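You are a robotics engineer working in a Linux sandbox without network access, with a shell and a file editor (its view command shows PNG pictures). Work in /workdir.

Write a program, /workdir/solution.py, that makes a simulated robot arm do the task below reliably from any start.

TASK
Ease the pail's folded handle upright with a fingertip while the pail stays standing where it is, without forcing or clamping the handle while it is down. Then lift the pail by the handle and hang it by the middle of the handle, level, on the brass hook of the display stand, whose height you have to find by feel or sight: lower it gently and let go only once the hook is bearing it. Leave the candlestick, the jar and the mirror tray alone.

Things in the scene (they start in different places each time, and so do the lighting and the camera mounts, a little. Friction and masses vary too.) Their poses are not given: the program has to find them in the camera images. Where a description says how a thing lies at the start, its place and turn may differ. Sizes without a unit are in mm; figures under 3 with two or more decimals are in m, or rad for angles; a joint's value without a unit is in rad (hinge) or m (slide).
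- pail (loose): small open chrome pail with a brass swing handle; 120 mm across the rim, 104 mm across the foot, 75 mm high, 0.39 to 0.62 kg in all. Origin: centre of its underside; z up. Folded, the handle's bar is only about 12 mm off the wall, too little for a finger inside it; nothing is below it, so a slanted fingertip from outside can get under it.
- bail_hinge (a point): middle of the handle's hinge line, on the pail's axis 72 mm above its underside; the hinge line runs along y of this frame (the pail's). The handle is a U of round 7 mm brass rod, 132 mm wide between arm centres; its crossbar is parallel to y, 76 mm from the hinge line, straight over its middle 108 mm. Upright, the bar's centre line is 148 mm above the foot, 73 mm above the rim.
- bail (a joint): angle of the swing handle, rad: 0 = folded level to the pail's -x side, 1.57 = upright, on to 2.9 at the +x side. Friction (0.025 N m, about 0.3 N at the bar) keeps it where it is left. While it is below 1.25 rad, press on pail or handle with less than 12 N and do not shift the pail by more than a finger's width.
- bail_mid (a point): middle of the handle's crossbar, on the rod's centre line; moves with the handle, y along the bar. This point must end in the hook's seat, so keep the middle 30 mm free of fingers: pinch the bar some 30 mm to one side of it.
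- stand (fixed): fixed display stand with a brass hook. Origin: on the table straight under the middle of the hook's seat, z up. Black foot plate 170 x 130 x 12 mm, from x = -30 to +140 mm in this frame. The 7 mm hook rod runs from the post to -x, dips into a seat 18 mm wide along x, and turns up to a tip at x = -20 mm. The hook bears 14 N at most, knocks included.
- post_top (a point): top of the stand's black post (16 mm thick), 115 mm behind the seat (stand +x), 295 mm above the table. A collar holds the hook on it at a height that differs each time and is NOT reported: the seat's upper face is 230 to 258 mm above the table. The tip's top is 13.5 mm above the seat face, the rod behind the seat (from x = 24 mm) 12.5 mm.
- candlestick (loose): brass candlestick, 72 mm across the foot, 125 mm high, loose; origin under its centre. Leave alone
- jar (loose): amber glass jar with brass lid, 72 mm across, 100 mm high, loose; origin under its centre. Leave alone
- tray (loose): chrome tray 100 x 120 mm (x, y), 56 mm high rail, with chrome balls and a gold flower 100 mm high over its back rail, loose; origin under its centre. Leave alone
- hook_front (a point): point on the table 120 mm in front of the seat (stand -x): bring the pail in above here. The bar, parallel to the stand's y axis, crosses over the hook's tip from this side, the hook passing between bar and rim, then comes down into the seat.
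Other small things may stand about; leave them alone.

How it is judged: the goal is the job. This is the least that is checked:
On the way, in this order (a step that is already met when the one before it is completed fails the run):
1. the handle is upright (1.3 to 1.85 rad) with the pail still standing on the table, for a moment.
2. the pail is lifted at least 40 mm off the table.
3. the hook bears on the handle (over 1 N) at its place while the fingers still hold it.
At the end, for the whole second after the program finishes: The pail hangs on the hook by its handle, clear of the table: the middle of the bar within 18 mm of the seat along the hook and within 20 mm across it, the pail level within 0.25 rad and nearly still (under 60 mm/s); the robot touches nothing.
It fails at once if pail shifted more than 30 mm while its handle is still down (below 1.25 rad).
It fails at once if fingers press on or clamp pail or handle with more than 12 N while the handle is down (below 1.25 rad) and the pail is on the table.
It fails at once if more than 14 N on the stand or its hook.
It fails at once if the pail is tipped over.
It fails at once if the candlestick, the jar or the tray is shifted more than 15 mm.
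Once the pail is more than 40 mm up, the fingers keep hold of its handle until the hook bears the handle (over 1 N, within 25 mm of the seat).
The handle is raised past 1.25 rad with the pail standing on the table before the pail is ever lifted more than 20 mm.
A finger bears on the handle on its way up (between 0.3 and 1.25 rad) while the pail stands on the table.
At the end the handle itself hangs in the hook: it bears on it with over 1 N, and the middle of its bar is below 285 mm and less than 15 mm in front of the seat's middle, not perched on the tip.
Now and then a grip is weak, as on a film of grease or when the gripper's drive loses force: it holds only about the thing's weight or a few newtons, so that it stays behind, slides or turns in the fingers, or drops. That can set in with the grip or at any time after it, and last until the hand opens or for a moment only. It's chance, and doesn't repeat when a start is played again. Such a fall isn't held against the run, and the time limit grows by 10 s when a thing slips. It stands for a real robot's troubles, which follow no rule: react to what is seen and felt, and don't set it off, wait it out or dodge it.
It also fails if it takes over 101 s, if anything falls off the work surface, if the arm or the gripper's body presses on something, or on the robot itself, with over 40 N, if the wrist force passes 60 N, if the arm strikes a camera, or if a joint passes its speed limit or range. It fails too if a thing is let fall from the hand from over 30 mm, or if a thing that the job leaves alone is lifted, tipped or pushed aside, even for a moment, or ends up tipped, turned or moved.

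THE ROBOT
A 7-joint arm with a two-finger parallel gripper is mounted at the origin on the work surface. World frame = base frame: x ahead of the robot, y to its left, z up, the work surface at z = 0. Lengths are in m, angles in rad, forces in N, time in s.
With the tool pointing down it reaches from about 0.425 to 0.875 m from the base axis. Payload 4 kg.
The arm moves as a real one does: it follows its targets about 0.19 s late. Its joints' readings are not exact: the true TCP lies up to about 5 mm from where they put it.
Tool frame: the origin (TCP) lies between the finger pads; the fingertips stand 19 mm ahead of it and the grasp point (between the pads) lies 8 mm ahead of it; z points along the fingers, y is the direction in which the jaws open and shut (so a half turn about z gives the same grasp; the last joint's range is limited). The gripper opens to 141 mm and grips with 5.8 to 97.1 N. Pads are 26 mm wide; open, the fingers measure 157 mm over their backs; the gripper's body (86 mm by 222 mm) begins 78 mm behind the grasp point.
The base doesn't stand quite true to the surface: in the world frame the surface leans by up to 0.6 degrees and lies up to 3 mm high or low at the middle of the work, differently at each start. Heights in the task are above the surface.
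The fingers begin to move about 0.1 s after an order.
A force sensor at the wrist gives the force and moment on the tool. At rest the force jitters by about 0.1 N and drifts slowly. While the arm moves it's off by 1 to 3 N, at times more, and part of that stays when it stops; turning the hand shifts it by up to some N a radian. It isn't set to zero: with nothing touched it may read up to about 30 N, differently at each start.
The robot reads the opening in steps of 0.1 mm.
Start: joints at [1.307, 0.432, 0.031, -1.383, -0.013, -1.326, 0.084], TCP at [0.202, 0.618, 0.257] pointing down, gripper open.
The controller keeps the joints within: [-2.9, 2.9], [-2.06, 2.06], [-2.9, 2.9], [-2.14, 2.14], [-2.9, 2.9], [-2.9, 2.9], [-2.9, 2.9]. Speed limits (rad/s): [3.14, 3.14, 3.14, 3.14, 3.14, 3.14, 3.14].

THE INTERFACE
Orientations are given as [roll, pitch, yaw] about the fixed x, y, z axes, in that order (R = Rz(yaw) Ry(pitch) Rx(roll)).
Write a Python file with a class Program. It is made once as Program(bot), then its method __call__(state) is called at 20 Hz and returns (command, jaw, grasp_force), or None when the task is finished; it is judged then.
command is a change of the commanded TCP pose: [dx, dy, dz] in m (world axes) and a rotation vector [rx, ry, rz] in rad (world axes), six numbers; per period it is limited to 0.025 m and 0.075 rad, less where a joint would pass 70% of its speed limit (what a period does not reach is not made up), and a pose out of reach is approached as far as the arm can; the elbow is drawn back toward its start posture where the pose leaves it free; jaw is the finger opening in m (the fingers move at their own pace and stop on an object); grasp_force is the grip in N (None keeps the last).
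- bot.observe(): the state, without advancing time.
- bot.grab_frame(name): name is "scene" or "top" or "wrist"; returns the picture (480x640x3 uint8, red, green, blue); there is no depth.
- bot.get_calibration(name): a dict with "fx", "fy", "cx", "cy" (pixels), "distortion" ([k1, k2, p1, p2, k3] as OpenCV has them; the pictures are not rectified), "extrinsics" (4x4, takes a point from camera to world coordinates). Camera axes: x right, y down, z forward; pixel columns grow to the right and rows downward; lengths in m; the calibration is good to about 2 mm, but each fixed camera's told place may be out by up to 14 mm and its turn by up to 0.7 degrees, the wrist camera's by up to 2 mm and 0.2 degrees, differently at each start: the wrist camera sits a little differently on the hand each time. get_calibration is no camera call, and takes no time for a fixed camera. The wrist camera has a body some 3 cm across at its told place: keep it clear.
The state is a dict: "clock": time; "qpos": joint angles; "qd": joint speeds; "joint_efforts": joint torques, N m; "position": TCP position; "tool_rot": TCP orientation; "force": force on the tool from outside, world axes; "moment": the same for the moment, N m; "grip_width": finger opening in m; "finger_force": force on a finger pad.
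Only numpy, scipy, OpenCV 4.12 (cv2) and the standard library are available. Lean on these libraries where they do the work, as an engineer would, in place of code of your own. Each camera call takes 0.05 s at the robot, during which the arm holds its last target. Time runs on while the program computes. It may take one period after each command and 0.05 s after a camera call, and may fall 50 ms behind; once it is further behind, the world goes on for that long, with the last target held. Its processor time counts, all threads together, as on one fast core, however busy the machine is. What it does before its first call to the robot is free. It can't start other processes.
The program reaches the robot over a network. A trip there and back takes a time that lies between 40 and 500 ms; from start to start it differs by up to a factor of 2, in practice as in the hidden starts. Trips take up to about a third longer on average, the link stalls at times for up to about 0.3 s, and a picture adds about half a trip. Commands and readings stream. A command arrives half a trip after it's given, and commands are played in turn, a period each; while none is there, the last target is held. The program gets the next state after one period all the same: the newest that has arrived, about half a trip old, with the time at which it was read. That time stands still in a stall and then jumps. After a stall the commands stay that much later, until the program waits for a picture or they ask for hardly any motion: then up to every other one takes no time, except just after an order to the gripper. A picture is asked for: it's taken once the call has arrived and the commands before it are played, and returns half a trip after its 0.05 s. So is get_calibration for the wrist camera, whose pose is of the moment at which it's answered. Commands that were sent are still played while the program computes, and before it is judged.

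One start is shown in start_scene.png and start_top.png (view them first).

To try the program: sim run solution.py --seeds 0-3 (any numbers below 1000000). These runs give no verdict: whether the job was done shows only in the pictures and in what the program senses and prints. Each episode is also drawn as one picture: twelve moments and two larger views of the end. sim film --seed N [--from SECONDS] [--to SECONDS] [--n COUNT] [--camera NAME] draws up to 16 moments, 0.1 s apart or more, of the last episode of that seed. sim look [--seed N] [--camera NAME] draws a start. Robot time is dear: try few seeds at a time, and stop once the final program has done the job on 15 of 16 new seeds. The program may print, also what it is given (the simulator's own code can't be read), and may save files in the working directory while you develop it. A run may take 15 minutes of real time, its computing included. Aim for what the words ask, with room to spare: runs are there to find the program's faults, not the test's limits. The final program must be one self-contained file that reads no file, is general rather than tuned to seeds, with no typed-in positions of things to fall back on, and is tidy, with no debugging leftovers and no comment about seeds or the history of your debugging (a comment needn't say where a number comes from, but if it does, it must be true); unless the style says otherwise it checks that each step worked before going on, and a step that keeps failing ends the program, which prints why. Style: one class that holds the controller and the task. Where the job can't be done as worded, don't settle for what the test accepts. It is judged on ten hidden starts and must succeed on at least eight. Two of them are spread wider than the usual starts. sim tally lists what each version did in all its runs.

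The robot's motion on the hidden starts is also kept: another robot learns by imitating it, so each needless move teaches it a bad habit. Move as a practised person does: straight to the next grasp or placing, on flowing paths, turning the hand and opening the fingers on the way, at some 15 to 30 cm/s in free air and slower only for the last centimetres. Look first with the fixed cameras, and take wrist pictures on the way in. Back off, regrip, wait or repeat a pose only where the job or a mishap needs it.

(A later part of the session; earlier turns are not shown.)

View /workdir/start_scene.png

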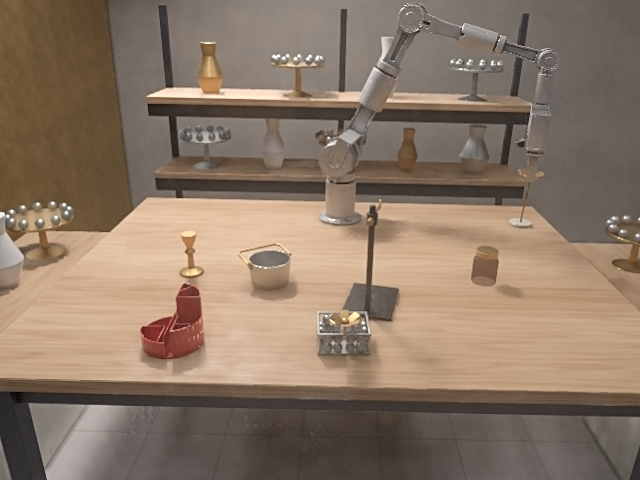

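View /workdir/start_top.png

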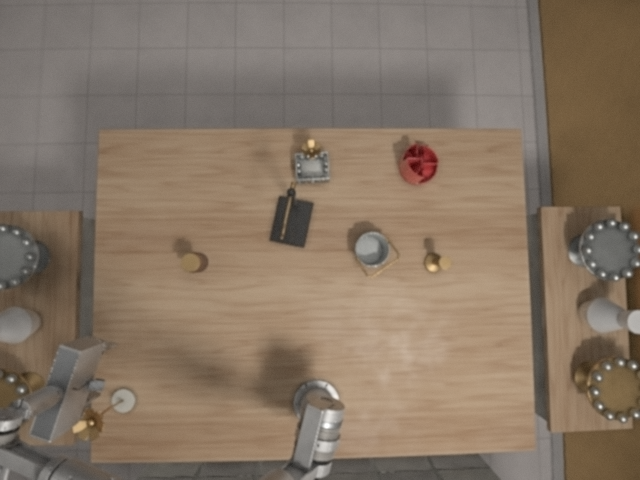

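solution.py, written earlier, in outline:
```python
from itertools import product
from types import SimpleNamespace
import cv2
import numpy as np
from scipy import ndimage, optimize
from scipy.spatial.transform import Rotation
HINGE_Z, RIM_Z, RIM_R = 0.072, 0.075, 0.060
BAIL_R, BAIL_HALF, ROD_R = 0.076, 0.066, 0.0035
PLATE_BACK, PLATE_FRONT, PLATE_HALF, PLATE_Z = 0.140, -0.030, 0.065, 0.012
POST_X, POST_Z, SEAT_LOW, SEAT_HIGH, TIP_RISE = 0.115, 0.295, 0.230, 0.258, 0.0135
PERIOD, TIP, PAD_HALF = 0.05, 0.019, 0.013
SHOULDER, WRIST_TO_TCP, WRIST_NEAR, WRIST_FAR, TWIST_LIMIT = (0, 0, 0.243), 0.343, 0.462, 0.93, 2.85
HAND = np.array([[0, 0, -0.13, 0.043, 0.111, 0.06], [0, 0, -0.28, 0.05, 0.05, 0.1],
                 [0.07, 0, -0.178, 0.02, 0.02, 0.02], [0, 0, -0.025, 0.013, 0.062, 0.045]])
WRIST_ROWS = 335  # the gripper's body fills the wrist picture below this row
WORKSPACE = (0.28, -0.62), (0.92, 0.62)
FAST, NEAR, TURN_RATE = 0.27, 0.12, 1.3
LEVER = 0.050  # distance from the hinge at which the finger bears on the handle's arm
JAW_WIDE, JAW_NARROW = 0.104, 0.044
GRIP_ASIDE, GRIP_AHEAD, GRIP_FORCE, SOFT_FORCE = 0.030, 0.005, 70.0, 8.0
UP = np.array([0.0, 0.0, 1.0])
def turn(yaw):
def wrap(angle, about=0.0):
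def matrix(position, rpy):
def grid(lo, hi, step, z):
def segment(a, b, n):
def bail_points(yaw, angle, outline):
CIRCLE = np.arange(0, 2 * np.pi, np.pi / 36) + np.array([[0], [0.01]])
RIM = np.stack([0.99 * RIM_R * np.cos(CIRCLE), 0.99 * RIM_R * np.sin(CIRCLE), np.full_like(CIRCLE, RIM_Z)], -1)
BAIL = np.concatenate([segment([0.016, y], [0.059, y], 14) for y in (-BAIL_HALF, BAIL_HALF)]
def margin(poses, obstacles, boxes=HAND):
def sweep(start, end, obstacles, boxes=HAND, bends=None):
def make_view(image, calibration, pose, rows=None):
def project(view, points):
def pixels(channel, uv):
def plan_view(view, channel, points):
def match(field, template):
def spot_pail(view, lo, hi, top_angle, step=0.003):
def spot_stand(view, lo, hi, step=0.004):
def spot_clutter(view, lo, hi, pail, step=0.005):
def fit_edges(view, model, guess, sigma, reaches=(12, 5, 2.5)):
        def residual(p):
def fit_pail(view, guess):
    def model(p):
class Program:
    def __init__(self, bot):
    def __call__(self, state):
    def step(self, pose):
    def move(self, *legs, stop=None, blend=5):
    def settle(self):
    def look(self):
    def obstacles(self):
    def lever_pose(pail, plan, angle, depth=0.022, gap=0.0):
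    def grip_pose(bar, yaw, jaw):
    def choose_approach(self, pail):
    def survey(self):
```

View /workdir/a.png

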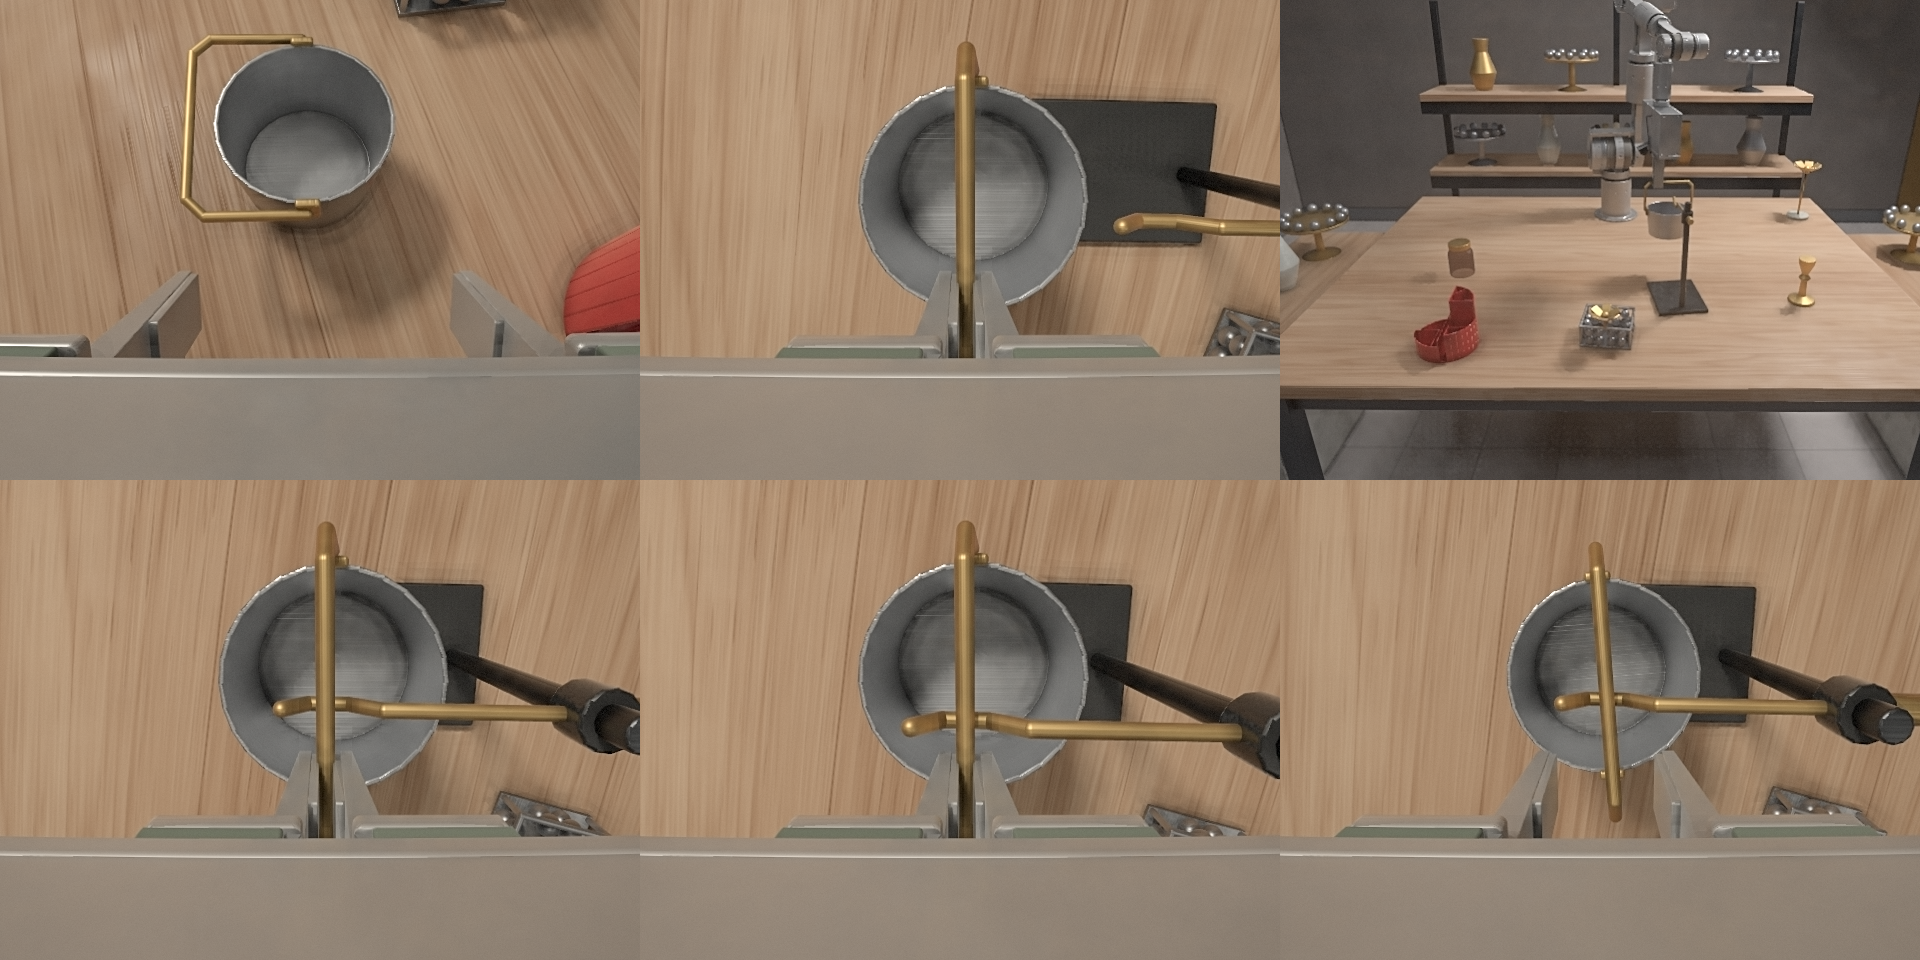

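```bash
cd /workdir; cat > g.py <<'E'
import pickle
from solution import *
np.set_printoptions(precision=2,suppress=True,linewidth=170)
D=pickle.load(open('d/r0.pkl','rb'))
V=[make_view(p['im'],D['wrist'],matrix(p['st']['position'],p['st']['tool_rot'])@D['mount'],WRIST_ROWS) for p in D['pics'] if p['name']=='wrist'][1:]
I=[p['im'] for p in D['pics'] if p['name']=='wrist'][1:]
g=lambda a,k:np.dstack([np.clip(128+k*(a-np.median(a[:270])),0,255).astype(np.uint8)]*3)
cv2.imwrite('a.png',cv2.resize(np.vstack([np.hstack([a[80:300,240:640] for a in (I[i],g(V[i].brass,400),g(V[i].light,70))]) for i in range(4)])[...,::-1],None,fx=1.6,fy=1.6,interpolation=cv2.INTER_CUBIC))
E
python3 g.py
```

View /workdir/a.png

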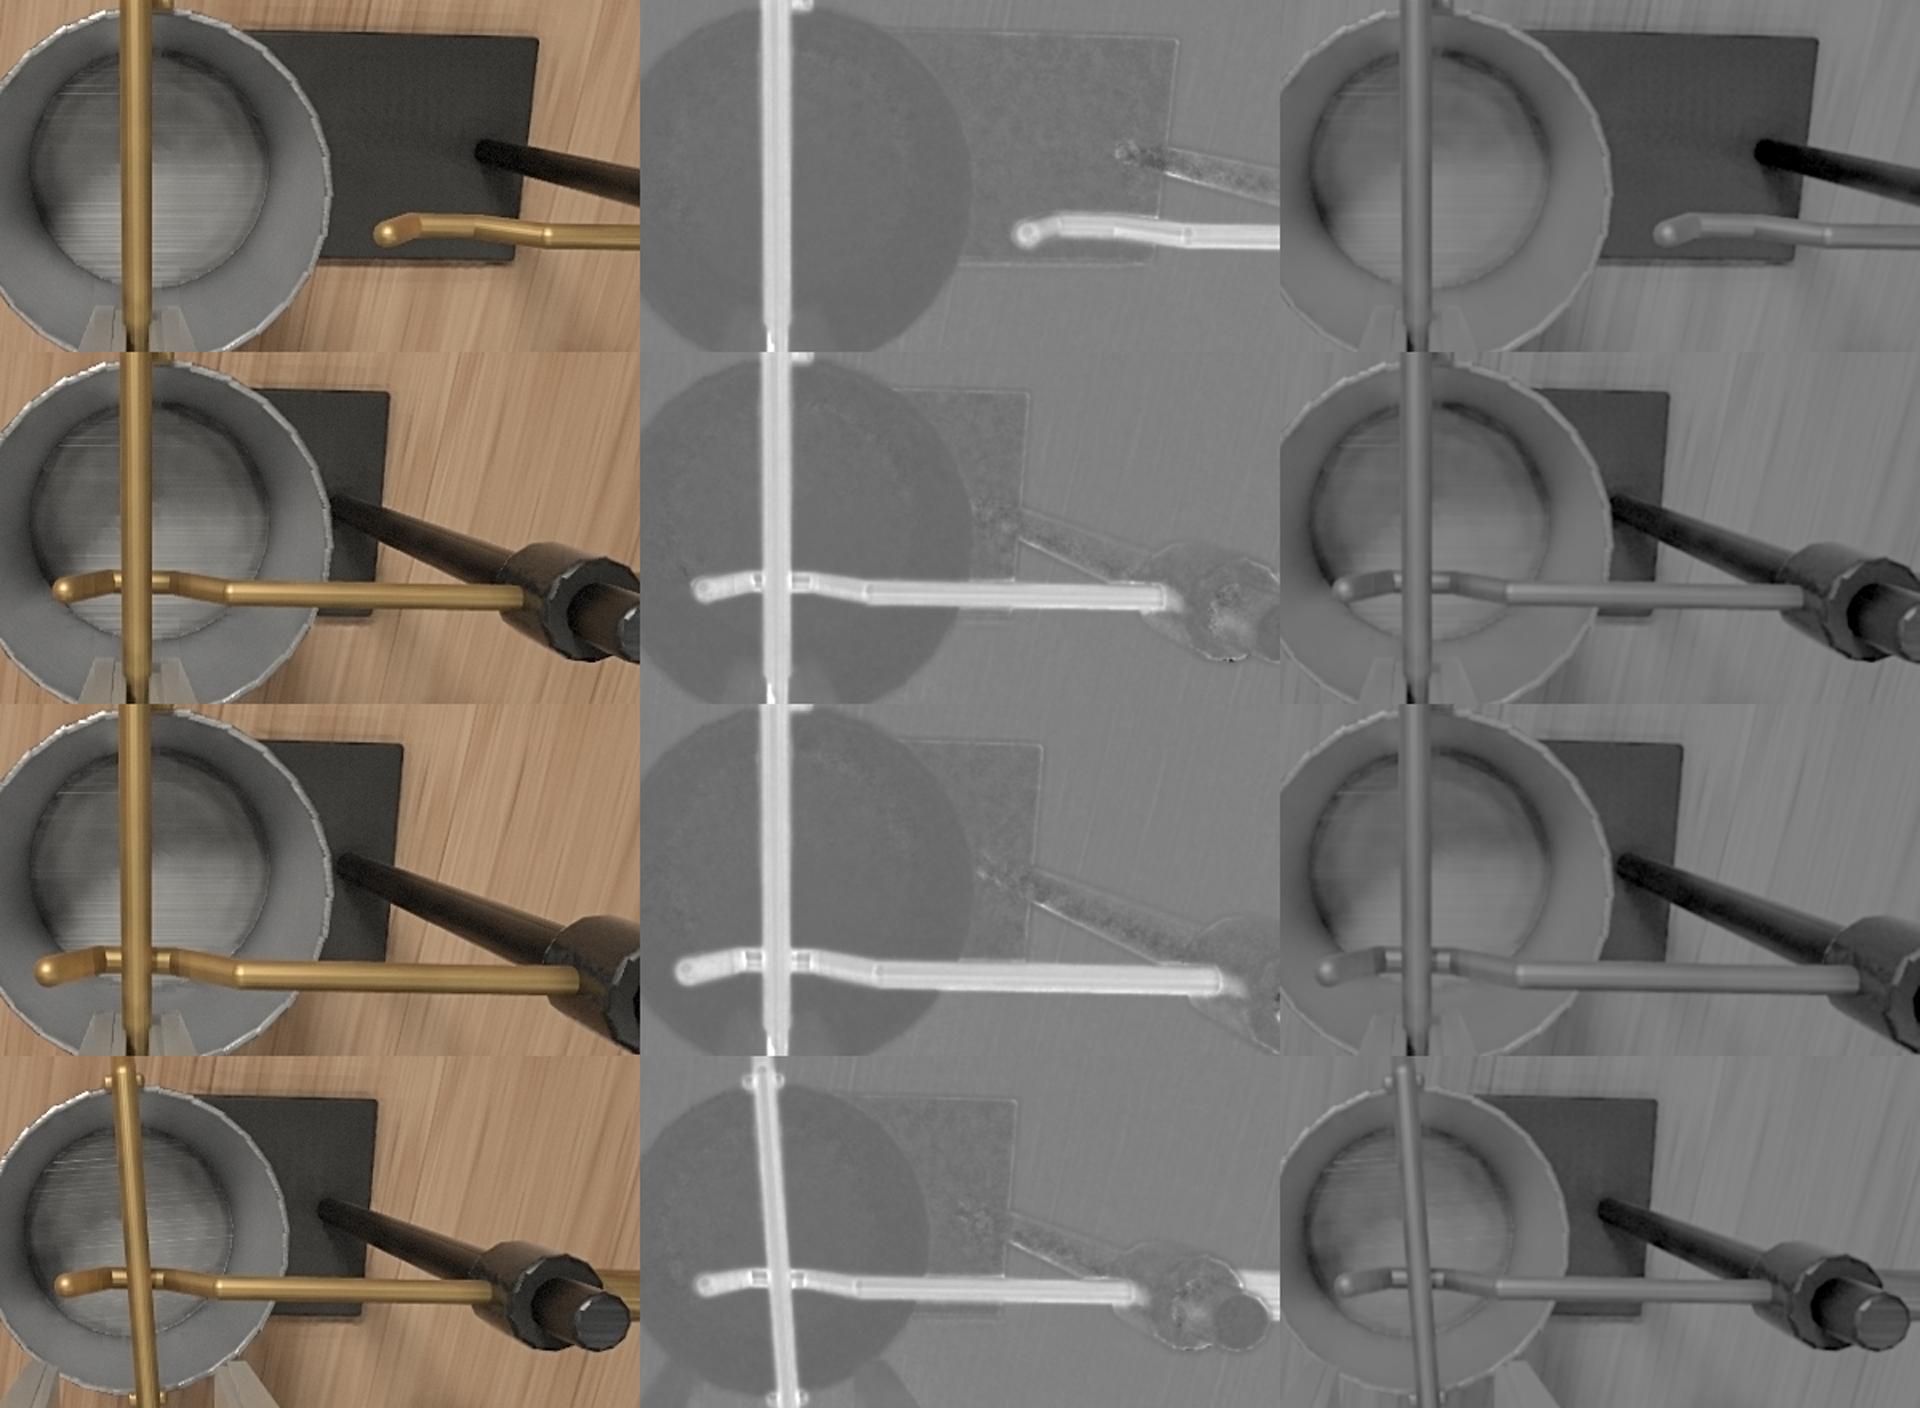

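```bash
cd /workdir; cat > g.py <<'E'
import pickle
from solution import *
np.set_printoptions(precision=2,suppress=True,linewidth=170)
D=pickle.load(open('d/r0.pkl','rb'))
W=[p for p in D['pics'] if p['name']=='wrist'][1:]
V=[make_view(p['im'],D['wrist'],matrix(p['st']['position'],p['st']['tool_rot'])@D['mount'],WRIST_ROWS) for p in W]
a=np.linspace(.65*np.pi,1.35*np.pi,7)[::-1]+np.array([[0],[-.01]])
TIPE=np.stack([-.02+ROD_R*np.cos(a),ROD_R*np.sin(a),0*a+.01],-1)[:,::-1]
TIPE=np.stack([TIPE[0],2*TIPE[0]-TIPE[1]])
ROD=np.concatenate([segment([-.018,0,.0075],[-.011,0,-.001],4),segment([.011,0,-.0018],[.022,0,.0073],6),segment([.028,0,.009],[.092,0,.009],20)],1)
for cx in(.099,.1,.101):
 print(cx)
 for v,p in list(zip(V,W))[1:]:
  COL=segment([cx,-.002,.012],[cx,.002,.012],5)
  def model(p):
    R=turn(p[3]).as_matrix().T
    return [(p[:3]+ROD@R,v.brass,ROD_R),(p[:3]+TIPE@R,-v.brass,0),(p[:3]+COL@R,-v.brass,0)]
  x,g=fit_edges(v,model,[.581,.152,.253,.13],np.array([.01,.01,.01,.1]))
  print(x*1e3,np.array(g),p['st']['position']*1e3)
for v,p in zip(V,W):
  R=turn(0).as_matrix()
  def model(q): return [(q[:3]+RIM,v.warm,0)]
  T=matrix(p['st']['position'],p['st']['tool_rot'])
  x,g=fit_edges(v,model,(T@[.03,0,.153,1])[:3],np.array([.01]*3),(20,6,2.5));print((np.linalg.inv(T)@np.r_[x,1])*1e3,g)
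E
python3 g.py
```

```text
0.099
[580.34 151.53 257.09 136.89] [0.93 0.71 1.  ] [582.38 122.98 291.33]
[580.38 151.29 255.93 136.37] [0.9 1.  1. ] [583.56 123.48 260.31]
[580.3  151.18 257.7  137.42] [0.97 1.   1.  ] [583.09 123.5  308.1 ]
0.1
[580.2  151.22 255.53 135.32] [0.9  0.71 1.  ] [582.38 122.98 291.33]
[580.24 150.94 254.6  136.37] [1. 1. 1.] [583.56 123.48 260.31]
[580.2  150.82 255.77 135.96] [0.93 1.   1.  ] [583.09 123.5  308.1 ]
0.101
[580.06 150.86 253.95 135.32] [0.9  0.71 1.  ] [582.38 122.98 291.33]
[580.15 150.56 253.19 136.04] [0.97 1.   1.  ] [583.56 123.48 260.31]
[580.09 150.45 254.08 135.89] [0.93 1.   1.  ] [583.09 123.5  308.1 ]
[  31.69    4.62  154.06 1000.  ] [np.float64(0.8194444444444444)]
[  31.56    4.69  153.86 1000.  ] [np.float64(0.8055555555555556)]
[  32.63    4.37  153.61 1000.  ] [np.float64(0.8055555555555556)]
[  27.01   -0.64  200.25 1000.  ] [np.float64(0.9027777777777778)]
```

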